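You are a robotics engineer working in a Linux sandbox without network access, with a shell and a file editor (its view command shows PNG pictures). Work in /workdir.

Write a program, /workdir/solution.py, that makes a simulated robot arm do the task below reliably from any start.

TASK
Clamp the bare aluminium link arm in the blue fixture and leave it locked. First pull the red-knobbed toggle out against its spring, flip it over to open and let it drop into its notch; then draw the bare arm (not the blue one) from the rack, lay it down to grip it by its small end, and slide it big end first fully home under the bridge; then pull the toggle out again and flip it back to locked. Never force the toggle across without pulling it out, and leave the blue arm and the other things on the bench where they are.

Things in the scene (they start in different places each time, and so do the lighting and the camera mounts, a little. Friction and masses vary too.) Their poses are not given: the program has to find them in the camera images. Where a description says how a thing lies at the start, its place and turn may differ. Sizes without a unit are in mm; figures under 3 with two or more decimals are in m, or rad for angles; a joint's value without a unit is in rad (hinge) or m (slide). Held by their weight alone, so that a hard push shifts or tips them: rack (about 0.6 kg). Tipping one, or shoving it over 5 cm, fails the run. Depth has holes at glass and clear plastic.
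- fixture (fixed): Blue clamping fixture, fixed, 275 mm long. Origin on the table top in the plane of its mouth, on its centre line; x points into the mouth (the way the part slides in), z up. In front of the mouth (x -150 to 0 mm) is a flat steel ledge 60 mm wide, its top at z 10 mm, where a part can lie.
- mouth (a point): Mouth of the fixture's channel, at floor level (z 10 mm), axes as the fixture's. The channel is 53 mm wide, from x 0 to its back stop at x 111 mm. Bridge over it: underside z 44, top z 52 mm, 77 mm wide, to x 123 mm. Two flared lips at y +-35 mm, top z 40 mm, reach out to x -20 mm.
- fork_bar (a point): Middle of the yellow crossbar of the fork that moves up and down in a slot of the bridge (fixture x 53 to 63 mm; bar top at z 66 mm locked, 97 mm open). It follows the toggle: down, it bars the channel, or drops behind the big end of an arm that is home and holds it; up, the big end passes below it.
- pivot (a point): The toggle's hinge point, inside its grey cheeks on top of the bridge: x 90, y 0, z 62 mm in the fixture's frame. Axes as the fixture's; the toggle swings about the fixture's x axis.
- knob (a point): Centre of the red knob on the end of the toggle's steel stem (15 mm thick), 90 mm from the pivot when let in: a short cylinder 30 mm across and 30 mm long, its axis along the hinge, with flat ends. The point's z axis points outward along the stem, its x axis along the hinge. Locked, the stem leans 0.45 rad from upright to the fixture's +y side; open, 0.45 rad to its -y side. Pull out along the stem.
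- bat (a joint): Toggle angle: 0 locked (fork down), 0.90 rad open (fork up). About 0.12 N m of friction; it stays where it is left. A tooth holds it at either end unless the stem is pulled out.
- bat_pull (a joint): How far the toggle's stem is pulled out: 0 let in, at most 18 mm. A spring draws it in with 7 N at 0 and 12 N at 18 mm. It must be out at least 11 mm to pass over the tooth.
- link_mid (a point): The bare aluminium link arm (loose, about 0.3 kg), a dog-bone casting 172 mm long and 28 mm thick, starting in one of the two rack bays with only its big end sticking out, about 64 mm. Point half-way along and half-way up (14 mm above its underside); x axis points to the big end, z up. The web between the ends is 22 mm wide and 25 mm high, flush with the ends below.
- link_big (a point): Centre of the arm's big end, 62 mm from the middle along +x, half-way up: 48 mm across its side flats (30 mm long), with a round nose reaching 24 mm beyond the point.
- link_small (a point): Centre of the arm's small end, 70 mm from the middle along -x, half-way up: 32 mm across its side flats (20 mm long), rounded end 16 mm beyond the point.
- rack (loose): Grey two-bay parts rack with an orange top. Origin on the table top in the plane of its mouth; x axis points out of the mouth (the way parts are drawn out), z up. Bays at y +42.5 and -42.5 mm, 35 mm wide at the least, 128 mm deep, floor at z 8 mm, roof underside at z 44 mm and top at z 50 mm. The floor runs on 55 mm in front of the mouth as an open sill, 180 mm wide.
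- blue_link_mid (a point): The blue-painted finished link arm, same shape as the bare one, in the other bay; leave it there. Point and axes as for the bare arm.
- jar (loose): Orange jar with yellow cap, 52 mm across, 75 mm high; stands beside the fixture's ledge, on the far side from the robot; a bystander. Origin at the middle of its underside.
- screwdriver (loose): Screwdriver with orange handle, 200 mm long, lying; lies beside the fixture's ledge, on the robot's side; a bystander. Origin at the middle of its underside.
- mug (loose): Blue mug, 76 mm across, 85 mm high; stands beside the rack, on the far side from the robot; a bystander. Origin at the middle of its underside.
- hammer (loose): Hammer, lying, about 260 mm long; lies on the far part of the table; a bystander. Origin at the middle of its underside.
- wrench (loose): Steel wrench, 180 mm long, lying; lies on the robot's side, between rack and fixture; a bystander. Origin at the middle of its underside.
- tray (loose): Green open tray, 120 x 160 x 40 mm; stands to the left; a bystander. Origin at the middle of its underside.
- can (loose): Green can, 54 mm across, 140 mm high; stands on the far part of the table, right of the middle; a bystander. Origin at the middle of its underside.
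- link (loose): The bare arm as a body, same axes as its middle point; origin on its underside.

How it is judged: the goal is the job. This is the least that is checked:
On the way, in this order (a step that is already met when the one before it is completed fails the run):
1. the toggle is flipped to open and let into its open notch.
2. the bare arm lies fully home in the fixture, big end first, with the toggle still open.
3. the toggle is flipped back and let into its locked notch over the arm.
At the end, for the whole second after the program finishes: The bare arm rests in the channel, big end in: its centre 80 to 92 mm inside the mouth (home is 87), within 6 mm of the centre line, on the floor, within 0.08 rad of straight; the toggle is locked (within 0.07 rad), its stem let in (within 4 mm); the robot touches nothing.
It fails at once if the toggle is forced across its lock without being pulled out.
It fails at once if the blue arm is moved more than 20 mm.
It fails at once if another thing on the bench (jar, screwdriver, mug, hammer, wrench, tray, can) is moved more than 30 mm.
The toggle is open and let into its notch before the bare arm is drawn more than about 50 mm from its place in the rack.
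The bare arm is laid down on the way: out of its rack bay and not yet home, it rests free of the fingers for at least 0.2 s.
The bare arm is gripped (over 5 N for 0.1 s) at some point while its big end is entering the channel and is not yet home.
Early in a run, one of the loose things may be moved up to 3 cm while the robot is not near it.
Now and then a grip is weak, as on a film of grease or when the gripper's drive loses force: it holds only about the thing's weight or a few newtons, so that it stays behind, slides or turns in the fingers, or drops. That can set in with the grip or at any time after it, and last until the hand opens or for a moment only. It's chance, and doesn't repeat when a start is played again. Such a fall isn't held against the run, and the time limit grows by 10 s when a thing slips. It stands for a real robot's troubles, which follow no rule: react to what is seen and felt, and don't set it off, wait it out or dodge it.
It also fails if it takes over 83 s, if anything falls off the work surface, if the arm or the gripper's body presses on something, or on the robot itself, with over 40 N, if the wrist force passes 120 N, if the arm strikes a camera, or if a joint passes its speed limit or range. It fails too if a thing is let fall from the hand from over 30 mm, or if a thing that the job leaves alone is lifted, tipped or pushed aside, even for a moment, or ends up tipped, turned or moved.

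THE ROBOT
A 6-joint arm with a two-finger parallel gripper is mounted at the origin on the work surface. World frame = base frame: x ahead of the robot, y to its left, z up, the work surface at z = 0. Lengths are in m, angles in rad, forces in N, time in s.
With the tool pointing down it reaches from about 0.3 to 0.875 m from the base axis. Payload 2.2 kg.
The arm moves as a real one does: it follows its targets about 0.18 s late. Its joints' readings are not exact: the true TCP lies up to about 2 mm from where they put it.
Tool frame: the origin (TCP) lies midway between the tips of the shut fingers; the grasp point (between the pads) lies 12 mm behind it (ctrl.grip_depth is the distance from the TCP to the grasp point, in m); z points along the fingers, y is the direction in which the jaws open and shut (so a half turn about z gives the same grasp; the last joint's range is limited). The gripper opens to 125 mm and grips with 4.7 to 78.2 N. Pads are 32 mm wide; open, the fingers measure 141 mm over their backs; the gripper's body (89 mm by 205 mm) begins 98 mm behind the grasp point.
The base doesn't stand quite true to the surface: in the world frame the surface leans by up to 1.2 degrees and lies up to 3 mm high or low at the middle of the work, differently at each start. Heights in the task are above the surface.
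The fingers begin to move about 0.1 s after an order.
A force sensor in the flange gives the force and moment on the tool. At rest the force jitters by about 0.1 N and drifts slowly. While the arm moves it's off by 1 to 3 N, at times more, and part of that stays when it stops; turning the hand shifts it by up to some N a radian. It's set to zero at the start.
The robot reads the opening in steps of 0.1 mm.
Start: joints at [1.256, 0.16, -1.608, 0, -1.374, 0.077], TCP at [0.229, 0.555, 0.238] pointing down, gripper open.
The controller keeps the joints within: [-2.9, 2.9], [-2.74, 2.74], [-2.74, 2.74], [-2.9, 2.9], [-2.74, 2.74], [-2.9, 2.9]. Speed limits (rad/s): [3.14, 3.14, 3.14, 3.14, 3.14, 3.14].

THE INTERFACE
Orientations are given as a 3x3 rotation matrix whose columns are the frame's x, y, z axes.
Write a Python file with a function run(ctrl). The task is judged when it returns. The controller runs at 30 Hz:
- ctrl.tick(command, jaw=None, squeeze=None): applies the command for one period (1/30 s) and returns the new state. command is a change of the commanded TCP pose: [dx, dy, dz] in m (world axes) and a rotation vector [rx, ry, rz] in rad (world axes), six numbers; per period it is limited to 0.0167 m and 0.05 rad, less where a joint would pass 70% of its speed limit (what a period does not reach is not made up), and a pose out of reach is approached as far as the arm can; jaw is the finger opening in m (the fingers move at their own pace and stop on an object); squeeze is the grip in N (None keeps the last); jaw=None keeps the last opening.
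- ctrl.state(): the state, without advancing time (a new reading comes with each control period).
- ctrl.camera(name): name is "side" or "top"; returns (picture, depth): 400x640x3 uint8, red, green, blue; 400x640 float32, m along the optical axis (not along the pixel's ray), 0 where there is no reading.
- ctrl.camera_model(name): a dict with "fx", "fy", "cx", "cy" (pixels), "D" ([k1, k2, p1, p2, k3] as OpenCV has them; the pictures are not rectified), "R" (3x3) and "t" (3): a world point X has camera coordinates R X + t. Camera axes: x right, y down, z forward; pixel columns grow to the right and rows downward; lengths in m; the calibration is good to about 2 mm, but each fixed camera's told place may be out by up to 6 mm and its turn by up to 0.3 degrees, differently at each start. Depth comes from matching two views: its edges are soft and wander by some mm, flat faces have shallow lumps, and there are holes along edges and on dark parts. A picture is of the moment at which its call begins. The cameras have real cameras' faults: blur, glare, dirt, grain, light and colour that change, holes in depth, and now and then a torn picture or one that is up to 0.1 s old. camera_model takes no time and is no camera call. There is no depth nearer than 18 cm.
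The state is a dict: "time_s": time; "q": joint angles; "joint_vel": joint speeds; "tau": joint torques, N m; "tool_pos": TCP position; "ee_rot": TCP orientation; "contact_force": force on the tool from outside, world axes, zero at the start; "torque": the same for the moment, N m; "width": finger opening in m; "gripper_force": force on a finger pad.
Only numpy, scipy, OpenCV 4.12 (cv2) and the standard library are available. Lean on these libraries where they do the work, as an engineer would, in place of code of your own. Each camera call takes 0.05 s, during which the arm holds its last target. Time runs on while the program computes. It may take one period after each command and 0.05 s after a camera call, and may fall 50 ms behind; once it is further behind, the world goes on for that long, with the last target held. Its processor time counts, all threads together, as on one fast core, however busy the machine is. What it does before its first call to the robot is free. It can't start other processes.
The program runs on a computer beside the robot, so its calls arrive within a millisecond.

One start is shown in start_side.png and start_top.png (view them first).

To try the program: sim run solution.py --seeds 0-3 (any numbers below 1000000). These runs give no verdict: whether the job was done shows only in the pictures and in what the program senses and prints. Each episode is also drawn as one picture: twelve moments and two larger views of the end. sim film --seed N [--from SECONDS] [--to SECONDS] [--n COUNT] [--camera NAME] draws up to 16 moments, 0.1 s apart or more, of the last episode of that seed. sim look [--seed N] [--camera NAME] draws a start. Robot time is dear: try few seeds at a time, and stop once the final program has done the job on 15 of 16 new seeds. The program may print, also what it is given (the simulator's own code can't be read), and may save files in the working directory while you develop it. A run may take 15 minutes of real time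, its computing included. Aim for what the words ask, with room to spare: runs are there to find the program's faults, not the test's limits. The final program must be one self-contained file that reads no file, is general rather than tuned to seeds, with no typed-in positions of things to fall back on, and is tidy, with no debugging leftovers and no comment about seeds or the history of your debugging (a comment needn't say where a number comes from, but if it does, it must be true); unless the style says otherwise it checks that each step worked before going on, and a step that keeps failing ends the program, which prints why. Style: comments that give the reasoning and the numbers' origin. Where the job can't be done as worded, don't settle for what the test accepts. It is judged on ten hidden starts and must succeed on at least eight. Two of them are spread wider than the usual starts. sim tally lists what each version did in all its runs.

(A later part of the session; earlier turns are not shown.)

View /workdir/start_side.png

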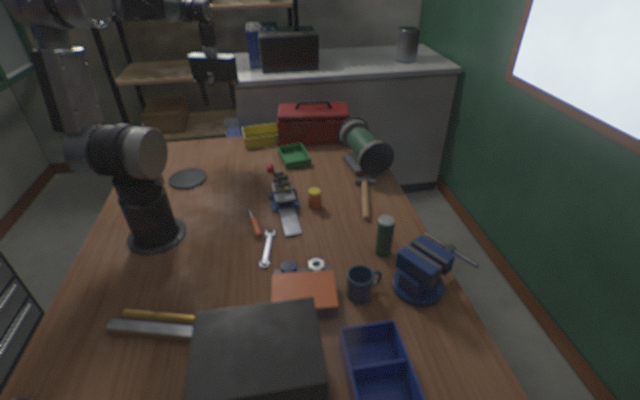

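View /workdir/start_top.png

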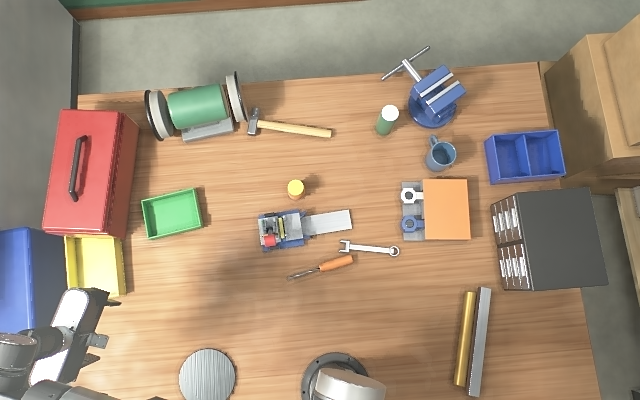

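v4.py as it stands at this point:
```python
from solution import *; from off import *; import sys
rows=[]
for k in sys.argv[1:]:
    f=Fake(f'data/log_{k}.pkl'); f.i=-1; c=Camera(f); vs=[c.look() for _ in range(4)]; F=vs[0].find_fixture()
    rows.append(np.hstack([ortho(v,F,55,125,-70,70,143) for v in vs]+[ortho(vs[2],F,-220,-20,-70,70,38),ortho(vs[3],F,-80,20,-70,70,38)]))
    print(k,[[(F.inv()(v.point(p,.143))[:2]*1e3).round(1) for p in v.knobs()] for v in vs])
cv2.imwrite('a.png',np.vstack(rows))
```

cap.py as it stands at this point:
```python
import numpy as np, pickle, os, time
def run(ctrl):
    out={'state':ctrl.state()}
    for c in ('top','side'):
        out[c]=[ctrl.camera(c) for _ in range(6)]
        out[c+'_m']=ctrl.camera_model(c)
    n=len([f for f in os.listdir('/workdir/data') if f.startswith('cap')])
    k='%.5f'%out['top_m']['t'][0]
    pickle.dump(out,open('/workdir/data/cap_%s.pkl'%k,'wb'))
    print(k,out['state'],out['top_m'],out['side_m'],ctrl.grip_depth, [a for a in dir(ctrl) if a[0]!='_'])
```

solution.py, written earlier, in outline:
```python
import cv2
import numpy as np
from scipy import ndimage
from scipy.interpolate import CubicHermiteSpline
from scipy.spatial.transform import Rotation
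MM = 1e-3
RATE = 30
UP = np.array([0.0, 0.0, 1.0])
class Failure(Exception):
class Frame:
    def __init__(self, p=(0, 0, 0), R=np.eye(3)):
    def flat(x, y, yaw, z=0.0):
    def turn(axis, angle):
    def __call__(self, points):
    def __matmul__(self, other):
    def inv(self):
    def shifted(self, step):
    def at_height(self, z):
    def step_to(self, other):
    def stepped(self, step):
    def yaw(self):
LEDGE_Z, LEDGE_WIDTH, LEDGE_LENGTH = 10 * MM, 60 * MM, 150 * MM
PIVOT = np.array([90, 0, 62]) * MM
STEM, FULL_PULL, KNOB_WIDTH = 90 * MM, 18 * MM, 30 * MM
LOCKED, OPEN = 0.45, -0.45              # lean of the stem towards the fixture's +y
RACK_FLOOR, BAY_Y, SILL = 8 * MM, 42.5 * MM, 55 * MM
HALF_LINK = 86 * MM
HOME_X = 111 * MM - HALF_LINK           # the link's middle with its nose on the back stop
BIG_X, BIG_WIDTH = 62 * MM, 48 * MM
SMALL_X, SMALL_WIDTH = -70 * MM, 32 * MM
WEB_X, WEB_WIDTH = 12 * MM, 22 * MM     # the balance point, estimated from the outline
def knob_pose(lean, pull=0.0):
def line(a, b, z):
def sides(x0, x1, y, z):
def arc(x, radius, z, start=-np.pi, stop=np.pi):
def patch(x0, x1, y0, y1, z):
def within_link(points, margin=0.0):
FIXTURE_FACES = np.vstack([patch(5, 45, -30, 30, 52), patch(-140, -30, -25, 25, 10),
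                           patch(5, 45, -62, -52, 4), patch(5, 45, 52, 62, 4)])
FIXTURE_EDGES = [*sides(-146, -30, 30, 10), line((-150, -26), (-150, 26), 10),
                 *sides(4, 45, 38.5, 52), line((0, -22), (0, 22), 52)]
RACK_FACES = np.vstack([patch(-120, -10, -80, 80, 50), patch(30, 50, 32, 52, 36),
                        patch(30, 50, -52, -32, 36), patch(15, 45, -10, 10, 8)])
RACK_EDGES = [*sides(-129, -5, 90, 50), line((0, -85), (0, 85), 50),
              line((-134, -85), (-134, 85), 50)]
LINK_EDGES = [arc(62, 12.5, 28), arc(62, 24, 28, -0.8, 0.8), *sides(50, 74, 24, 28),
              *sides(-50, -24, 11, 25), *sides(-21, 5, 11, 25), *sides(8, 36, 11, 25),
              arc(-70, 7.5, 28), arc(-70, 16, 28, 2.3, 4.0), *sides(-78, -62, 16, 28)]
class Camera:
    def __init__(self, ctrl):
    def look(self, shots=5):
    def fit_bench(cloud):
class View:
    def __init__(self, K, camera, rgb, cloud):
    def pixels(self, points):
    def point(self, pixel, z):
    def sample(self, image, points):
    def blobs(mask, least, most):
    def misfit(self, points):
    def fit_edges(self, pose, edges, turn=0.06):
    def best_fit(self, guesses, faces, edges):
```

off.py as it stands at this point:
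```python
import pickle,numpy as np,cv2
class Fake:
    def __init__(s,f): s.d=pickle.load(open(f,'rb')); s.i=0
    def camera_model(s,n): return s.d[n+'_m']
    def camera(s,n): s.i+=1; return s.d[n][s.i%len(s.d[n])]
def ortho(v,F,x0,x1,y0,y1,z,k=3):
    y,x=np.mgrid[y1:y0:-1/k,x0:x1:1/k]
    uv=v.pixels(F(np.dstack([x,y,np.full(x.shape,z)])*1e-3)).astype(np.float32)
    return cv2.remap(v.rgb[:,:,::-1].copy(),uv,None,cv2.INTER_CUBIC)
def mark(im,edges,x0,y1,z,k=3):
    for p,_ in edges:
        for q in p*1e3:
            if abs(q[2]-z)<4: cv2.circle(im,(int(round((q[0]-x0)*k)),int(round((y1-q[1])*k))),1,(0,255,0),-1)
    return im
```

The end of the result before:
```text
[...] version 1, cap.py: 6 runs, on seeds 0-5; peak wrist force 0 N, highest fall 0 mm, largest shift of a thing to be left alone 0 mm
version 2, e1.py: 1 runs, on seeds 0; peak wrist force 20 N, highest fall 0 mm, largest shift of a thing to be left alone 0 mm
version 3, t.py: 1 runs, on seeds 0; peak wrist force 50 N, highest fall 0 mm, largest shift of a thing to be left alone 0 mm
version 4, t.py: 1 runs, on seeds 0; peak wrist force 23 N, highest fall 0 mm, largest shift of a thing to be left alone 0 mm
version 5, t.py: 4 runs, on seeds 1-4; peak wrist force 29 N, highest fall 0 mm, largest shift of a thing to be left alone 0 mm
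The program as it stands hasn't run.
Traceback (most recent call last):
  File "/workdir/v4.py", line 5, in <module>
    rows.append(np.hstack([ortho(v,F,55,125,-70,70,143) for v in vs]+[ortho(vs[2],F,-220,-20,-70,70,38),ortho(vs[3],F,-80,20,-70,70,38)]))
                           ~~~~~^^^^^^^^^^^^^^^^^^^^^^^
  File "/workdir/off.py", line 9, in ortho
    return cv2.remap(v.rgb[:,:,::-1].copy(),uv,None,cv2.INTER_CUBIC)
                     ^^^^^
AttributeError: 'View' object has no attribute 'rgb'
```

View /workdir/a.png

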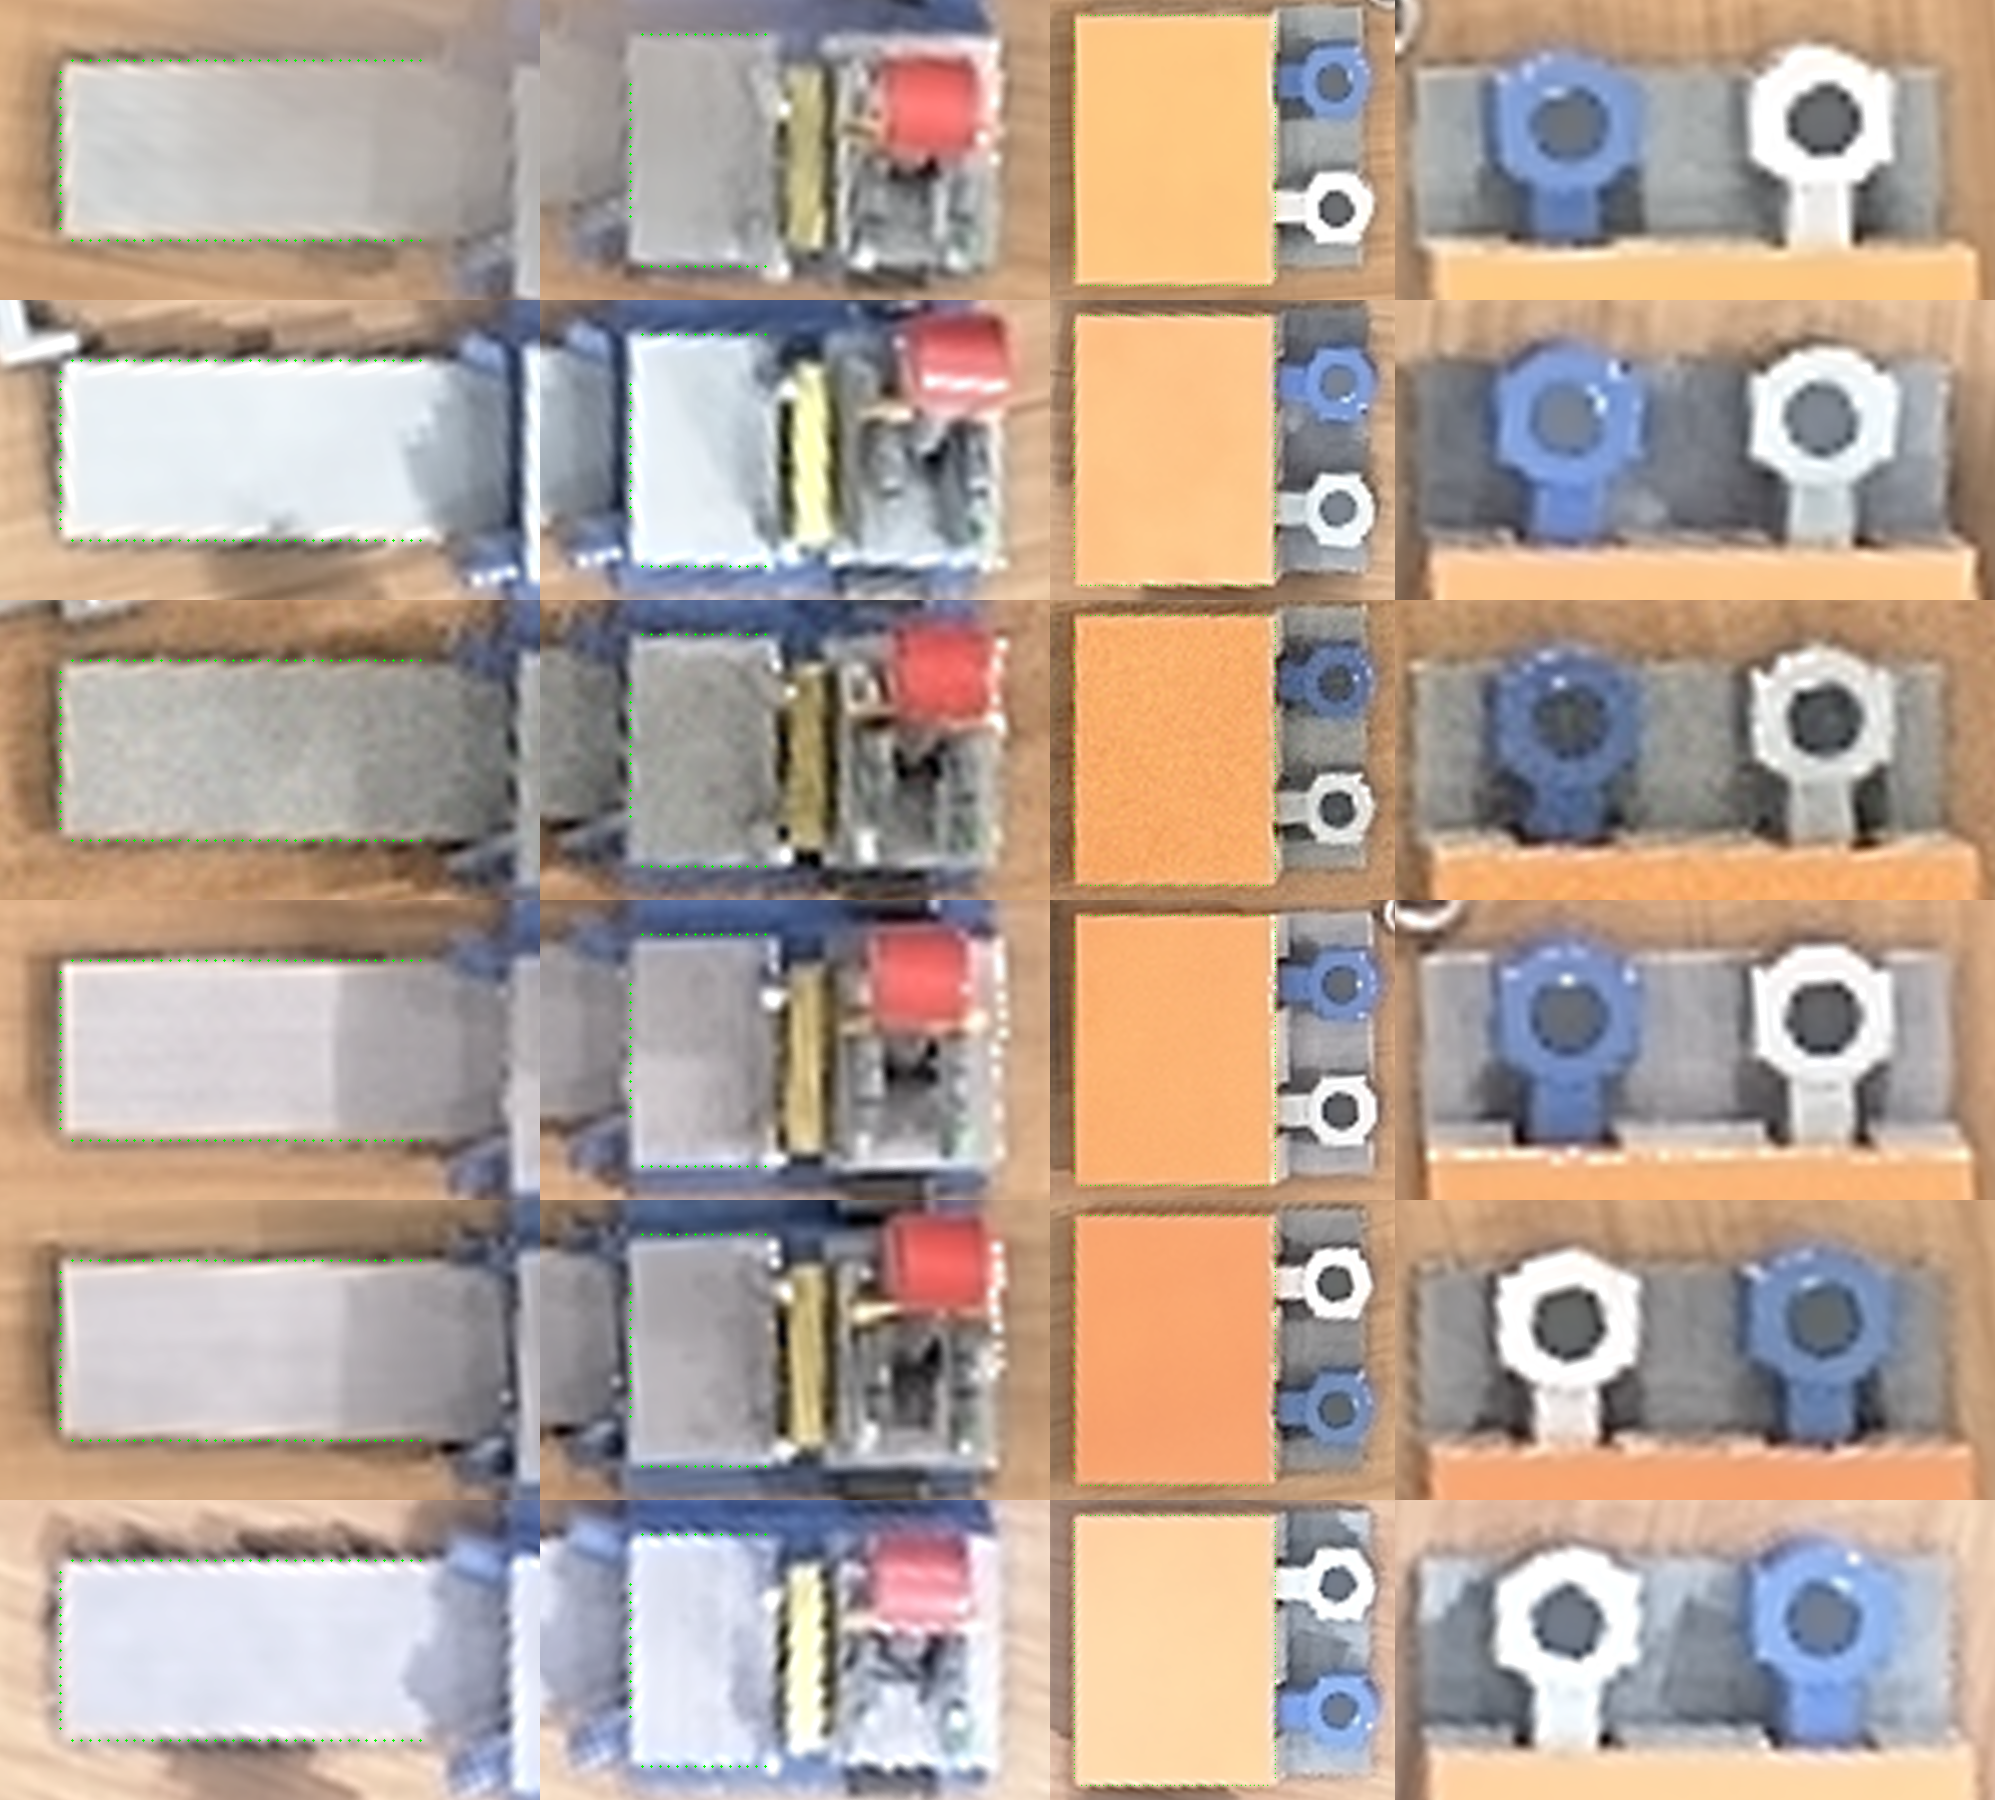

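```bash
cd /workdir; sed -i 's/v.rgb\[:,:,::-1\].copy()/(cv2.cvtColor(v.lab,cv2.COLOR_Lab2BGR)*255).astype(np.uint8)/' off.py; python3 v4.py 48411 57440 08957 12711
```

View /workdir/a.png

```text
48411 [[array([91.3, 42.2])], [array([ 89.8, -35.1])], [array([ 89.9, -35.2])], [array([91.6, 41.4])]]
57440 [[array([90.7, 39.2])], [array([ 91. , -38.5])], [array([ 90.3, -38.6])], [array([91.3, 38.2])]]
08957 [[array([90.8, 37.7])], [array([ 90. , -40.4])], [array([ 89.8, -40.4])], [array([90.9, 36.1])]]
12711 [[array([89.9, 38. ])], [array([ 89.6, -39.1])], [array([ 89.6, -39.1])], [array([89.9, 37.1])]]
```

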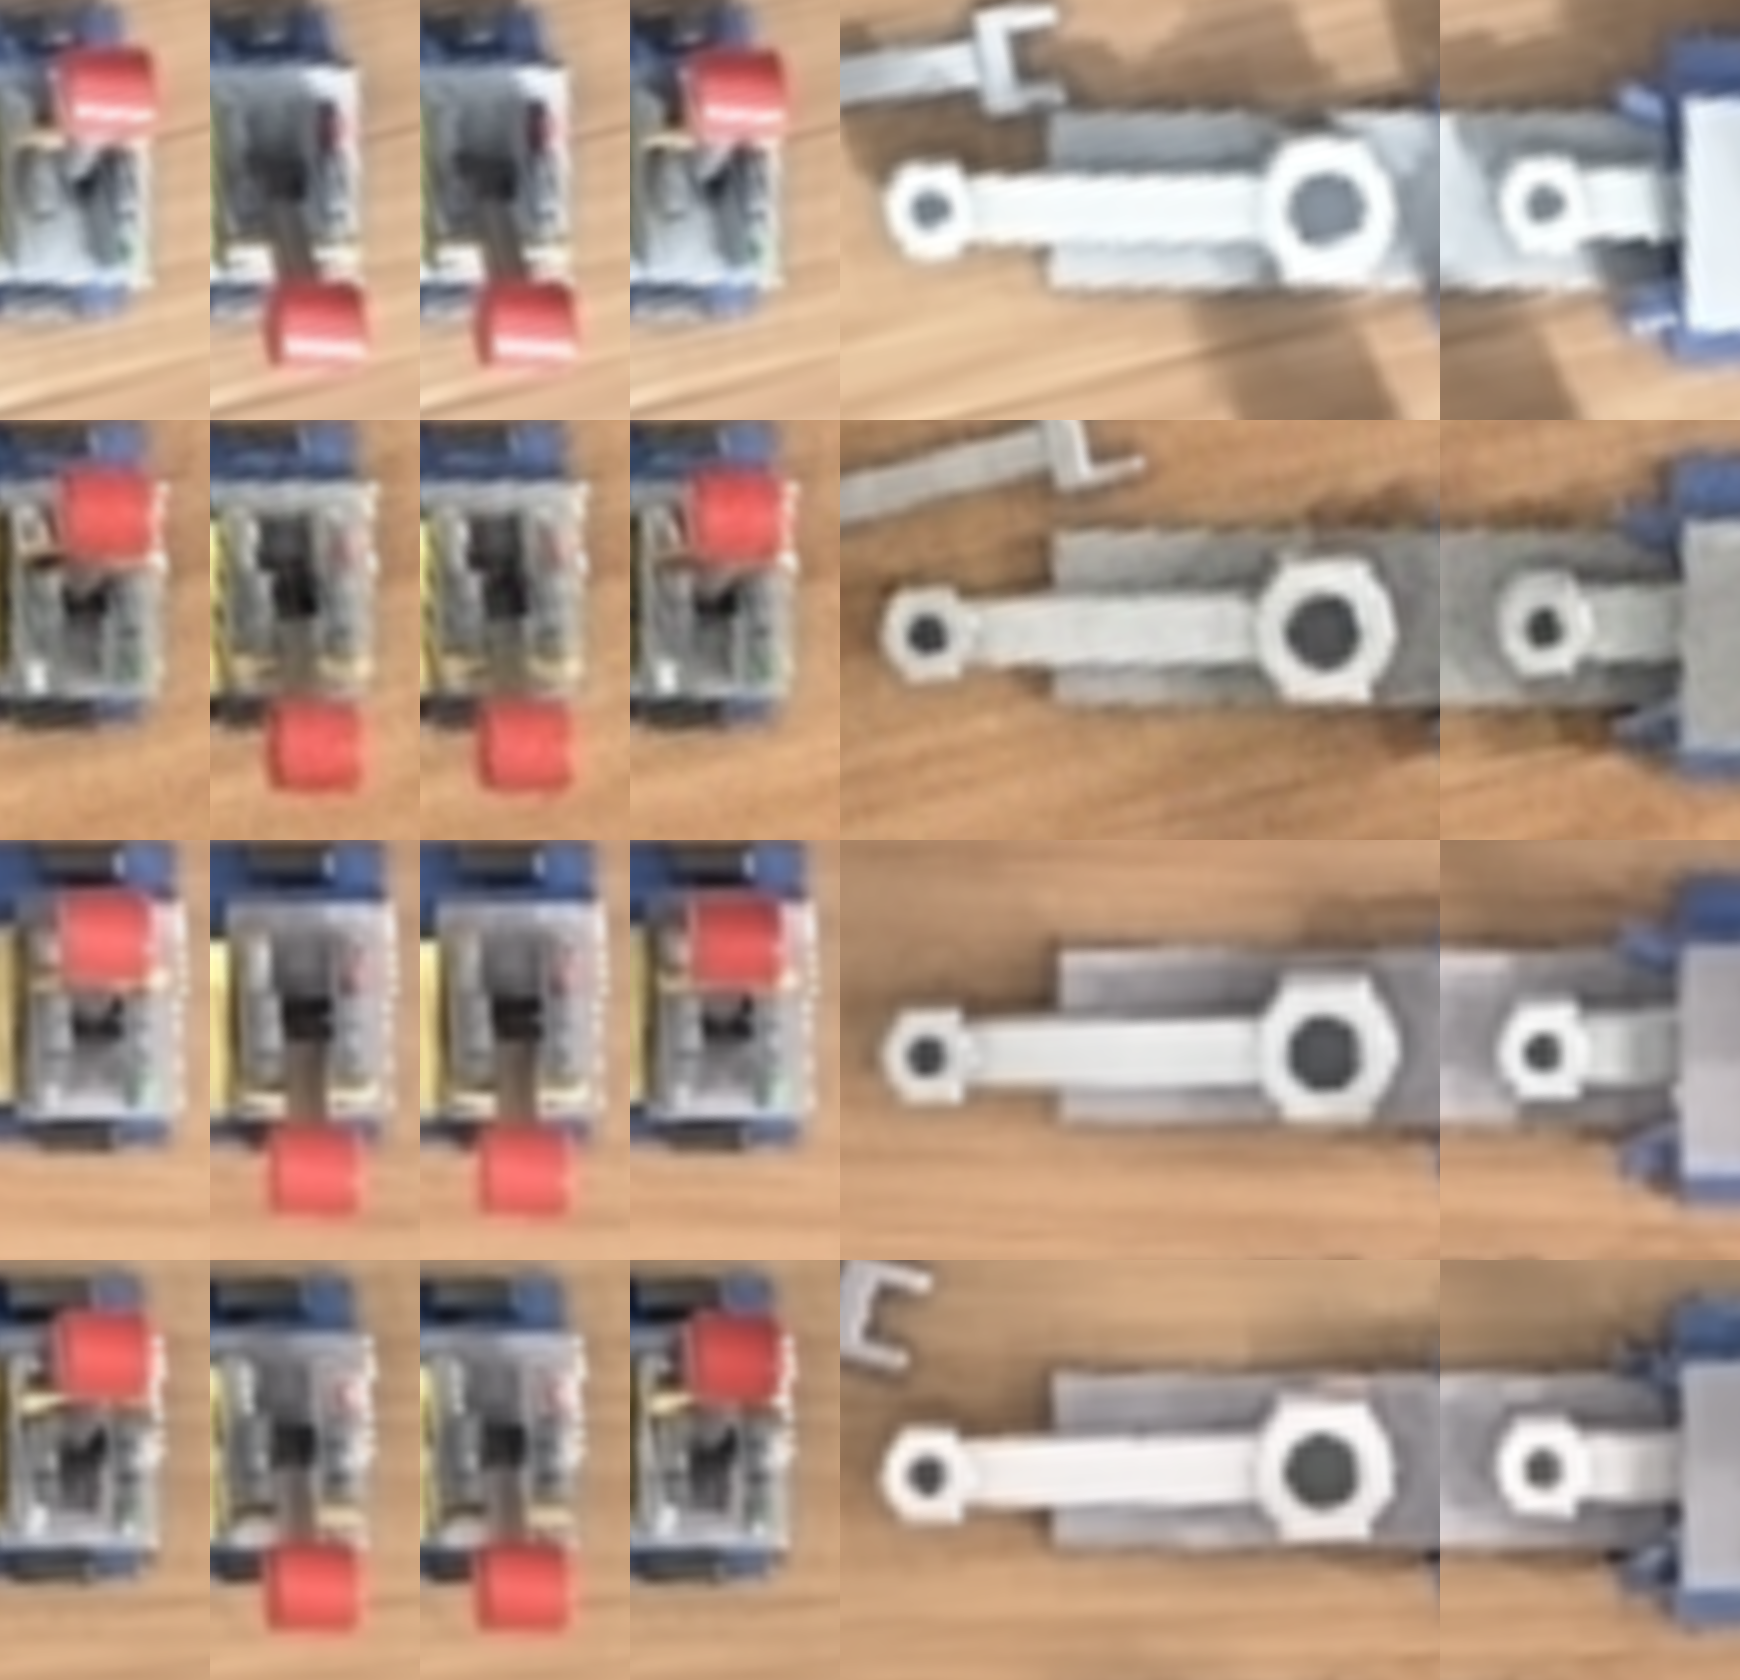

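```bash
cd /workdir; cat > v5.py <<'E'
from solution import *; from off import *; import sys,time
rows=[]
for i in range(6):
    c=Camera(Fake(f'data/s{i}.pkl')); v=c.look(); F=v.find_fixture(); R=v.find_rack()
    j=Job.__new__(Job); j.view=v;j.fixture=F;j.rack=R;j.bay_y=v.find_bare_bay(R)
    L=j.refine_link(R@Frame((-.022,j.bay_y,0)))
    r=v.search_link(L@Frame.flat(.05,.02,.2)); L2=j.refine_link(r)
    print(i,[(((L.inv()@x).p*1e3).round(1),round((L.inv()@x).yaw,3)) for x in (r,L2)],[np.median(v.sample(v.lab,R(arc(40,18,36)[0]+[0,y,0])),0).round() for y in (BAY_Y,-BAY_Y)])
    im=ortho(v,F,-480,140,-300,200,20,1)
    P=F.inv()(v.xyz[v.height>.065])*1e3
    for p in P: cv2.circle(im,(int(p[0]+480),int(200-p[1])),1,(0,0,255) if p[2]>110 else (255,0,255),-1)
    for y in (-75,75): cv2.line(im,(330,200-y),(480,200-y),(0,255,0))
    rows.append(im)
cv2.imwrite('a.png',np.vstack([np.hstack(rows[:3]),np.hstack(rows[3:])]))
E
python3 v5.py
```

View /workdir/a.png

```text
0 [(array([  4.8, -13.7,  -8. ]), np.float64(0.3)), (array([-0.1, -0. ,  0. ]), np.float64(-0.0))] [array([ 65.,   3., -28.], dtype=float32), array([99.,  0.,  0.], dtype=float32)]
1 [(array([ 5.3, 14. , -8. ]), np.float64(-0.3)), (array([-0.4,  0.2,  0. ]), np.float64(-0.001))] [array([ 65.,   4., -32.], dtype=float32), array([96., -2., -2.], dtype=float32)]
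2 [(array([ 0.6,  6.9, -8. ]), np.float64(-0.1)), (array([0.1, 0.1, 0. ]), np.float64(0.001))] [array([ 49.,   3., -21.], dtype=float32), array([88., -1.,  2.], dtype=float32)]
3 [(array([-1.7,  3.4, -8. ]), np.float64(0.0)), (array([-0.2,  0.4,  0. ]), np.float64(-0.001))] [array([ 60.,   4., -27.], dtype=float32), array([96.,  0.,  0.], dtype=float32)]
4 [(array([ 1.2,  4. , -8. ]), np.float64(-0.1)), (array([-0.1, -0.1,  0. ]), np.float64(0.001))] [array([98.,  1.,  0.], dtype=float32), array([ 59.,   2., -22.], dtype=float32)]
5 [(array([ 1.8, 16.3, -8. ]), np.float64(-0.3)), (array([0.1, 0.1, 0. ]), np.float64(-0.001))] [array([99., -1., -0.], dtype=float32), array([ 73.,   2., -32.], dtype=float32)]
```

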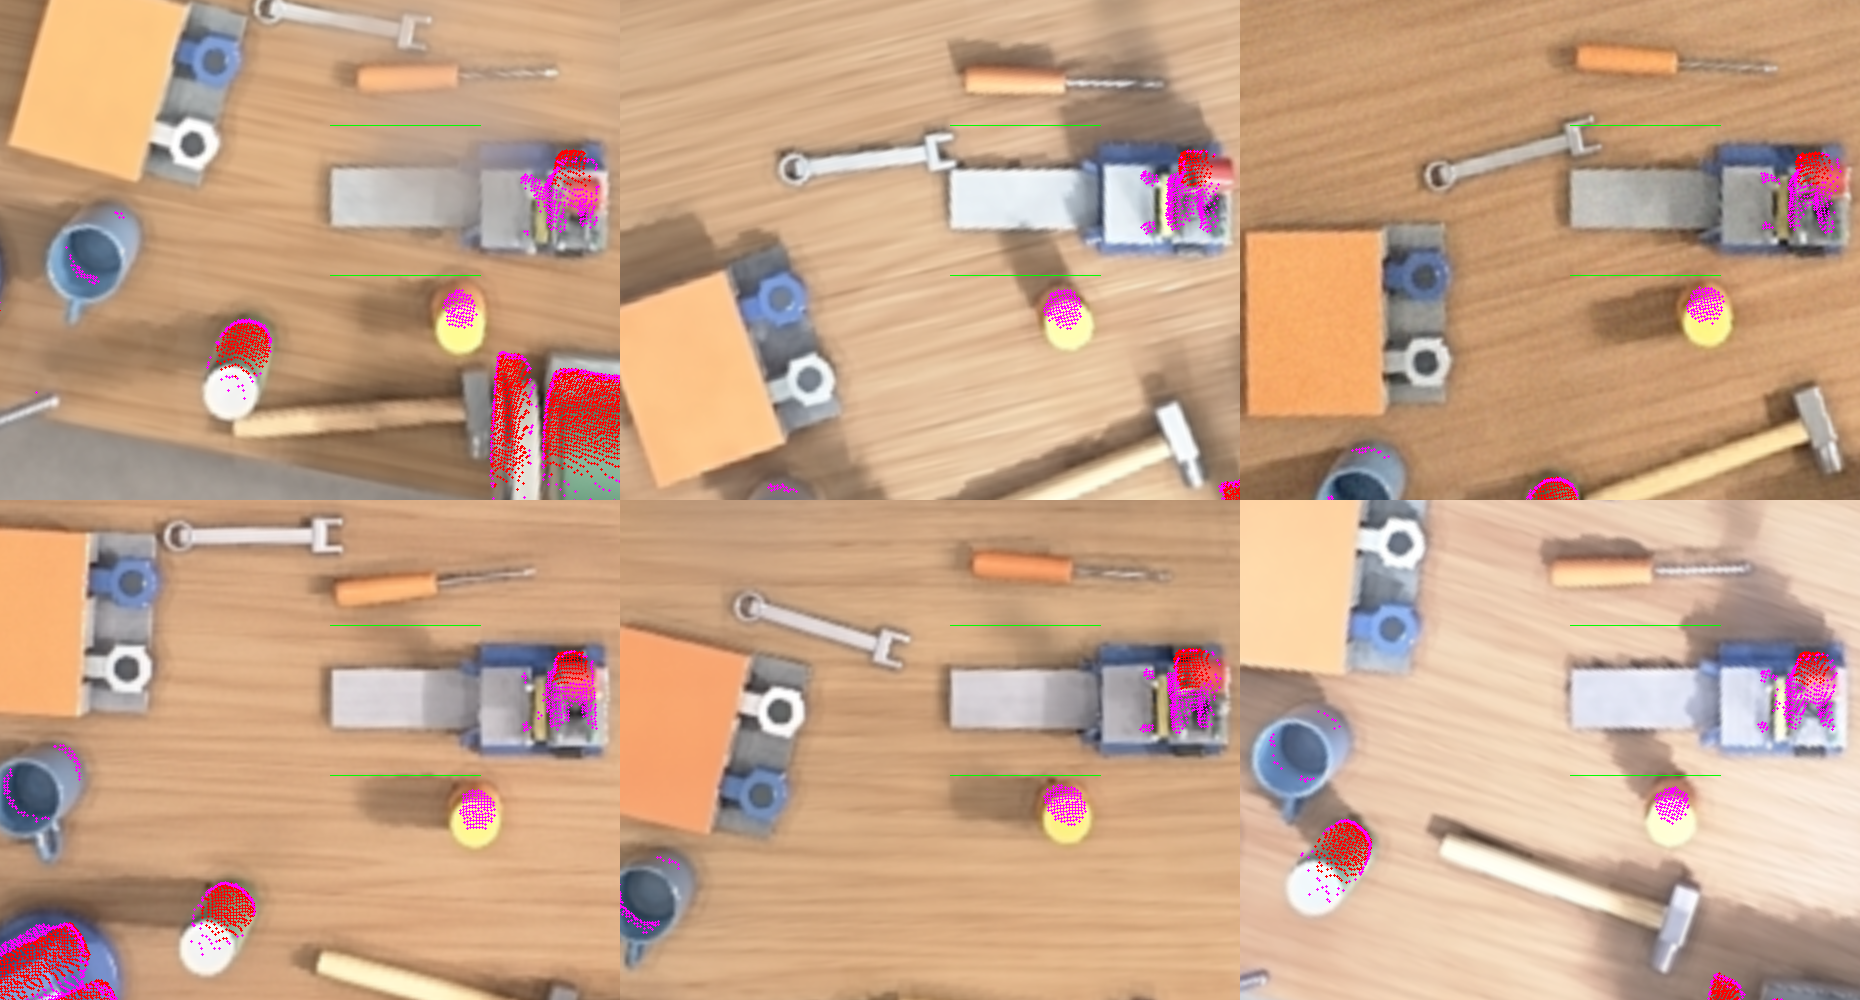

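```bash
cd /workdir; for s in $(seq 6 35); do sim look --seed $s --camera top; done > looks.txt; head -3 looks.txt; python3 - <<'E'
import re,cv2,numpy as np
f=re.findall(r'/workdir/\S+png',open('/workdir/looks.txt').read());ims=[]
for i,p in enumerate(f):
    im=cv2.imread(p); im=cv2.resize(im,(640,400),interpolation=cv2.INTER_AREA)[70:300,170:530].copy(); cv2.putText(im,str(i+6),(3,220),0,.7,(0,0,0),2); ims.append(im)
cv2.imwrite('/workdir/a.png',np.vstack([np.hstack(ims[i:i+5]) for i in range(0,30,5)]))
E
```

View /workdir/a.png

```text
picture: /workdir/pics/look_1.png
picture: /workdir/pics/look_2.png
picture: /workdir/pics/look_3.png
```

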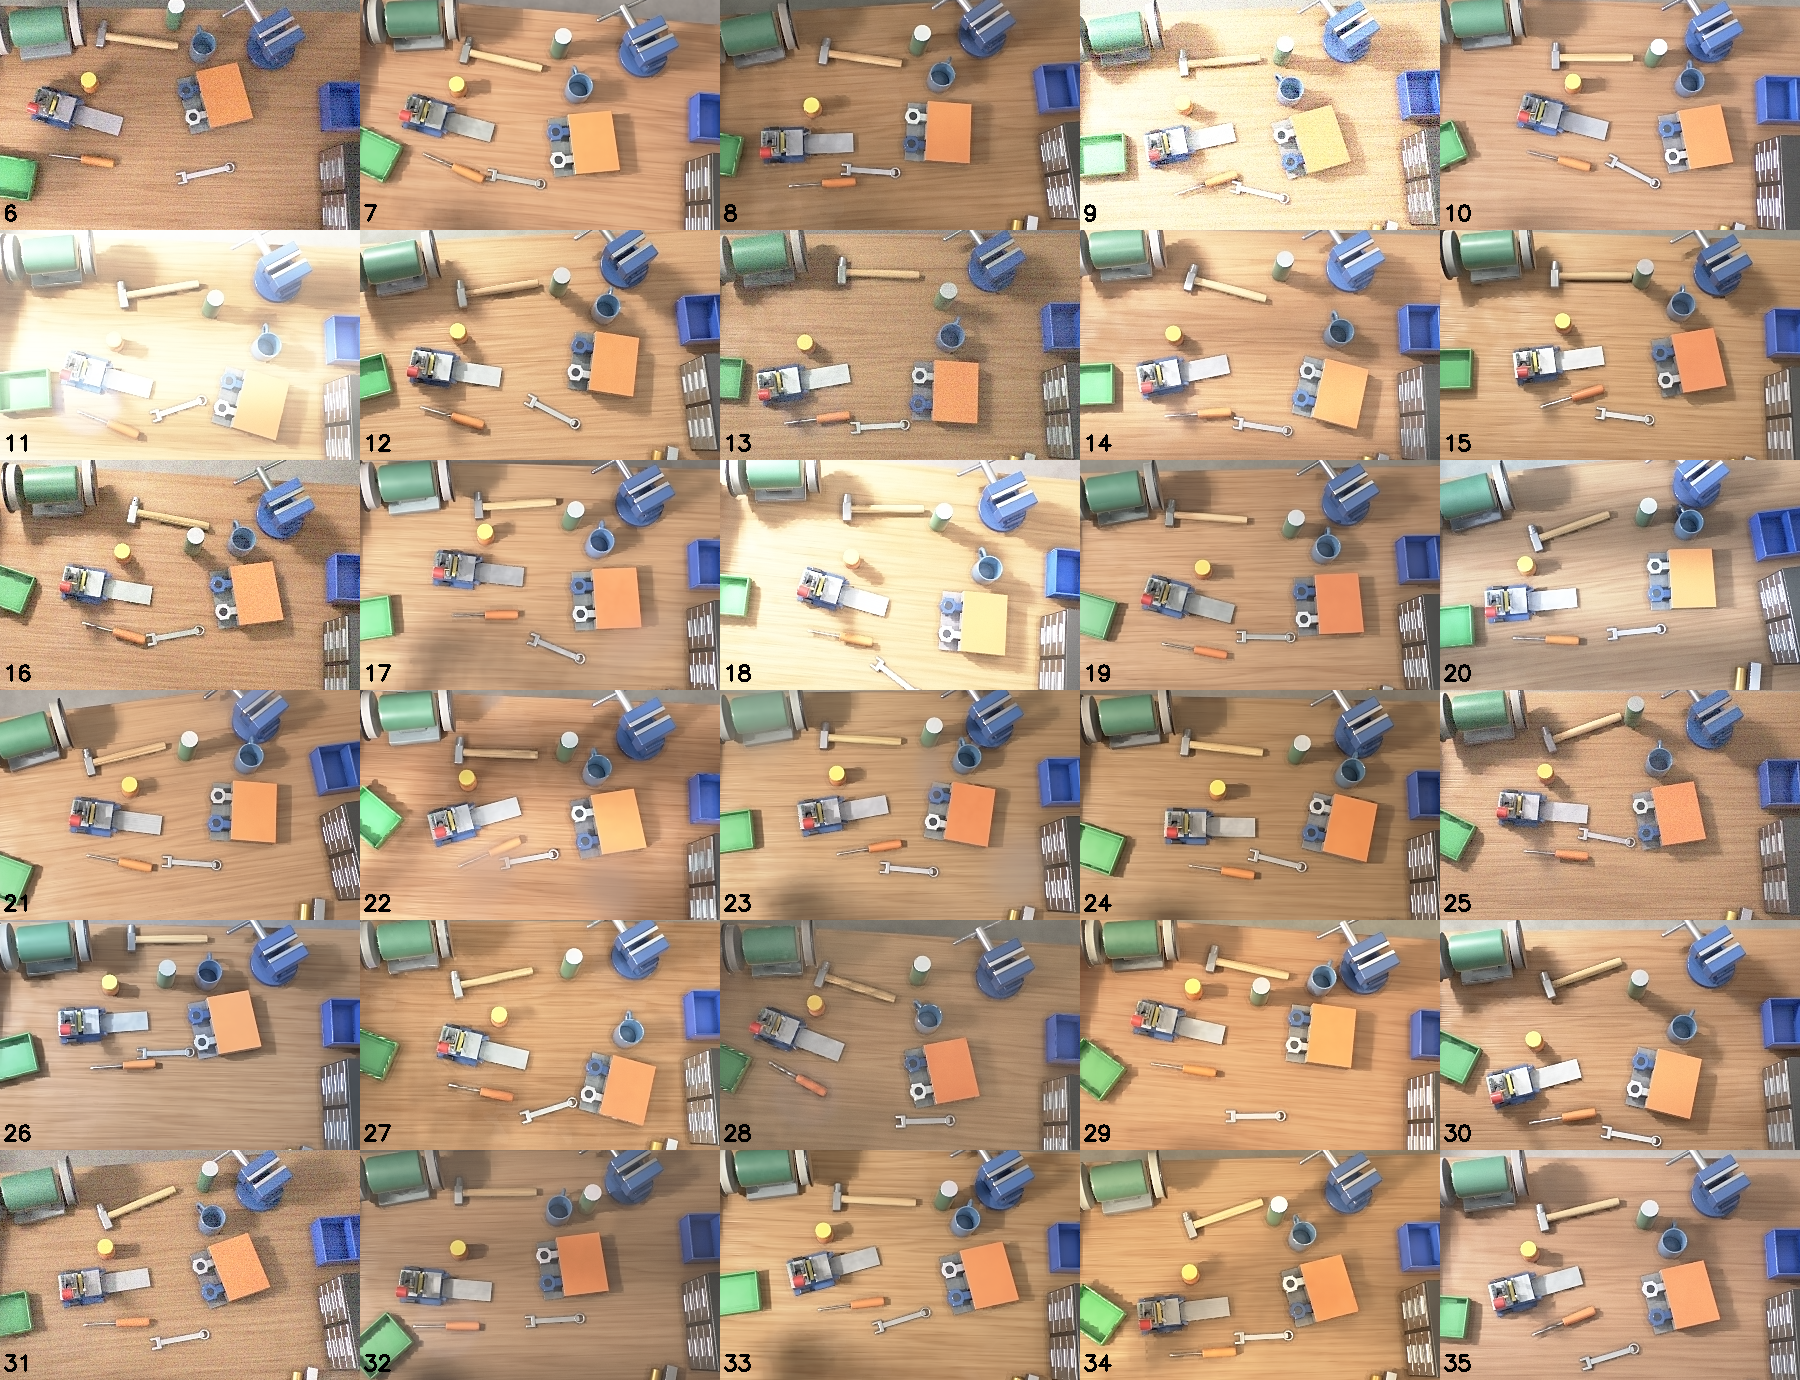

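```bash
cd /workdir; sed -i 's/print(k,out.*/print(k)/; s/for c in (.top.,.side.)/for c in ("top",)/' cap.py; for s in 9 11 16 18 20 21 24 26 29; do sim run cap.py --seeds $s >/dev/null; mv data/cap_*.pkl data/s$s.pkl; done
cat > v5.py <<'E'
from solution import *; from off import *; import sys,time
rows=[]
for i in (9,11,16,18,20,21,24,26,29):
    c=Camera(Fake(f'data/s{i}.pkl')); v=c.look(); F=v.find_fixture(); R=v.find_rack()
    if F is None or R is None: print(i,'FAIL',F,R); rows.append(cv2.resize((cv2.cvtColor(v.lab,cv2.COLOR_Lab2BGR)*255).astype(np.uint8)[100:300,210:458],(620,500)));continue
    j=Job.__new__(Job); j.view=v;j.fixture=F;j.rack=R;j.bay_y=v.find_bare_bay(R)
    L=j.refine_link(R@Frame((-.022,j.bay_y,0)))
    r=v.search_link(L@Frame.flat(.05,.02,.2)); L2=j.refine_link(r)
    print(i,((R.inv()@L).p*1e3).round(1),[(((L.inv()@x).p*1e3).round(1),round((L.inv()@x).yaw,3)) for x in (L2,)],[np.median(v.sample(v.lab,R(arc(40,18,36)[0]+[0,y,0])),0).round() for y in (BAY_Y,-BAY_Y)])
    can=[v.xyz[b].mean(0) for b in v.blobs(abs(v.height-.14)<.012,150,400)]
    print('    can in fix',[(F.inv()(p)*1e3).round() for p in can if p[1]<.05],'in link',[(L.inv()(p)*1e3).round() for p in can if p[1]<.05],v.find_lean(F))
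    im=ortho(v,F,-480,140,-300,200,10,1); mark(im,FIXTURE_EDGES,-480,200,10,1)
    P=F.inv()(v.xyz[v.height>.11])*1e3
    for p in P: cv2.circle(im,(int(p[0]+480),int(200-p[1])),1,(0,0,255),-1)
    rows.append(im)
cv2.imwrite('a.png',np.vstack([np.hstack(rows[k:k+3]) for k in (0,3,6)]))
E
python3 v5.py
```

View /workdir/a.png

```text
9 [-22.3 -42.5   8. ] [(array([-0.1, -0. ,  0. ]), np.float64(-0.0))] [array([ 77.,   0., -24.], dtype=float32), array([100.,   0.,   0.], dtype=float32)]
    can in fix [array([-549., -246.,  134.]), array([-344., -197.,  138.]), array([-620.,  268.,  140.])] in link [array([-215., -278.,  126.]), array([  -8., -241.,  130.]), array([-259.,  238.,  132.])] 0.45
11 FAIL None <solution.Frame object at 0x7fb640789c10>
16 [-23.7  42.6   8. ] [(array([ 0.1, -0.1,  0. ]), np.float64(0.001))] [array([95.,  0.,  1.], dtype=float32), array([ 63.,   4., -27.], dtype=float32)]
    can in fix [array([-254., -168.,  138.]), array([-694.,  134.,  140.])] in link [array([ 123., -212.,  130.]), array([-211.,  203.,  132.])] 0.45
18 [-22.3  42.6   8. ] [(array([-0., -0.,  0.]), np.float64(-0.002))] [array([100.,   0.,  -0.], dtype=float32), array([ 80.,   1., -23.], dtype=float32)]
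    can in fix [array([-237., -300.,  137.]), array([-639.,   31.,  139.])] in link [array([ 111., -345.,  129.]), array([-228.,   51.,  131.])] 0.45
20 [-21.5 -42.5   8. ] [(array([-0.1, -0.1,  0. ]), np.float64(-0.001))] [array([ 65.,   4., -32.], dtype=float32), array([93., -2., -4.], dtype=float32)]
    can in fix [array([-544., -358.,  132.]), array([-575., -304.,  132.]), array([-382., -230.,  139.]), array([-717.,  131.,  140.])] in link [array([ -64., -294.,  124.]), array([ -99., -242.,  124.]), array([  90., -156.,  131.]), array([-267.,  183.,  132.])] 0.45
21 [-22.2 -42.7   8. ] [(array([-0., -0.,  0.]), np.float64(-0.0))] [array([ 58.,   4., -27.], dtype=float32), array([90.,  1.,  2.], dtype=float32)]
    can in fix [array([-203., -237.,  137.]), array([-662.,   48.,  140.])] in link [array([ 166., -134.,  129.]), array([-282.,  170.,  132.])] 0.45
24 [-21.7 -42.5   8. ] [(array([-0., -0.,  0.]), np.float64(0.001))] [array([ 47.,   1., -18.], dtype=float32), array([83.,  1.,  6.], dtype=float32)]
    can in fix [array([-280., -225.,  139.]), array([-610.,  161.,  140.])] in link [array([ 157., -143.,  131.]), array([-255.,  155.,  132.])] 0.45
26 [-22.2  42.5   8. ] [(array([0.1, 0.1, 0. ]), np.float64(0.001))] [array([91., -1., -7.], dtype=float32), array([ 57.,   6., -34.], dtype=float32)]
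    can in fix [array([-215., -120.,  139.]), array([-659.,  321.,  140.])] in link [array([ 135., -215.,  131.]), array([-260.,  270.,  132.])] 0.43
29 [-23.5  42.4   8. ] [(array([0.1, 0.1, 0. ]), np.float64(-0.001))] [array([97., -0.,  8.], dtype=float32), array([ 58.,   1., -16.], dtype=float32)]
    can in fix [array([-228., -137.,  137.]), array([-739.,  142.,  140.])] in link [array([ 189., -134.,  129.]), array([-298.,  185.,  132.])] 0.45
```

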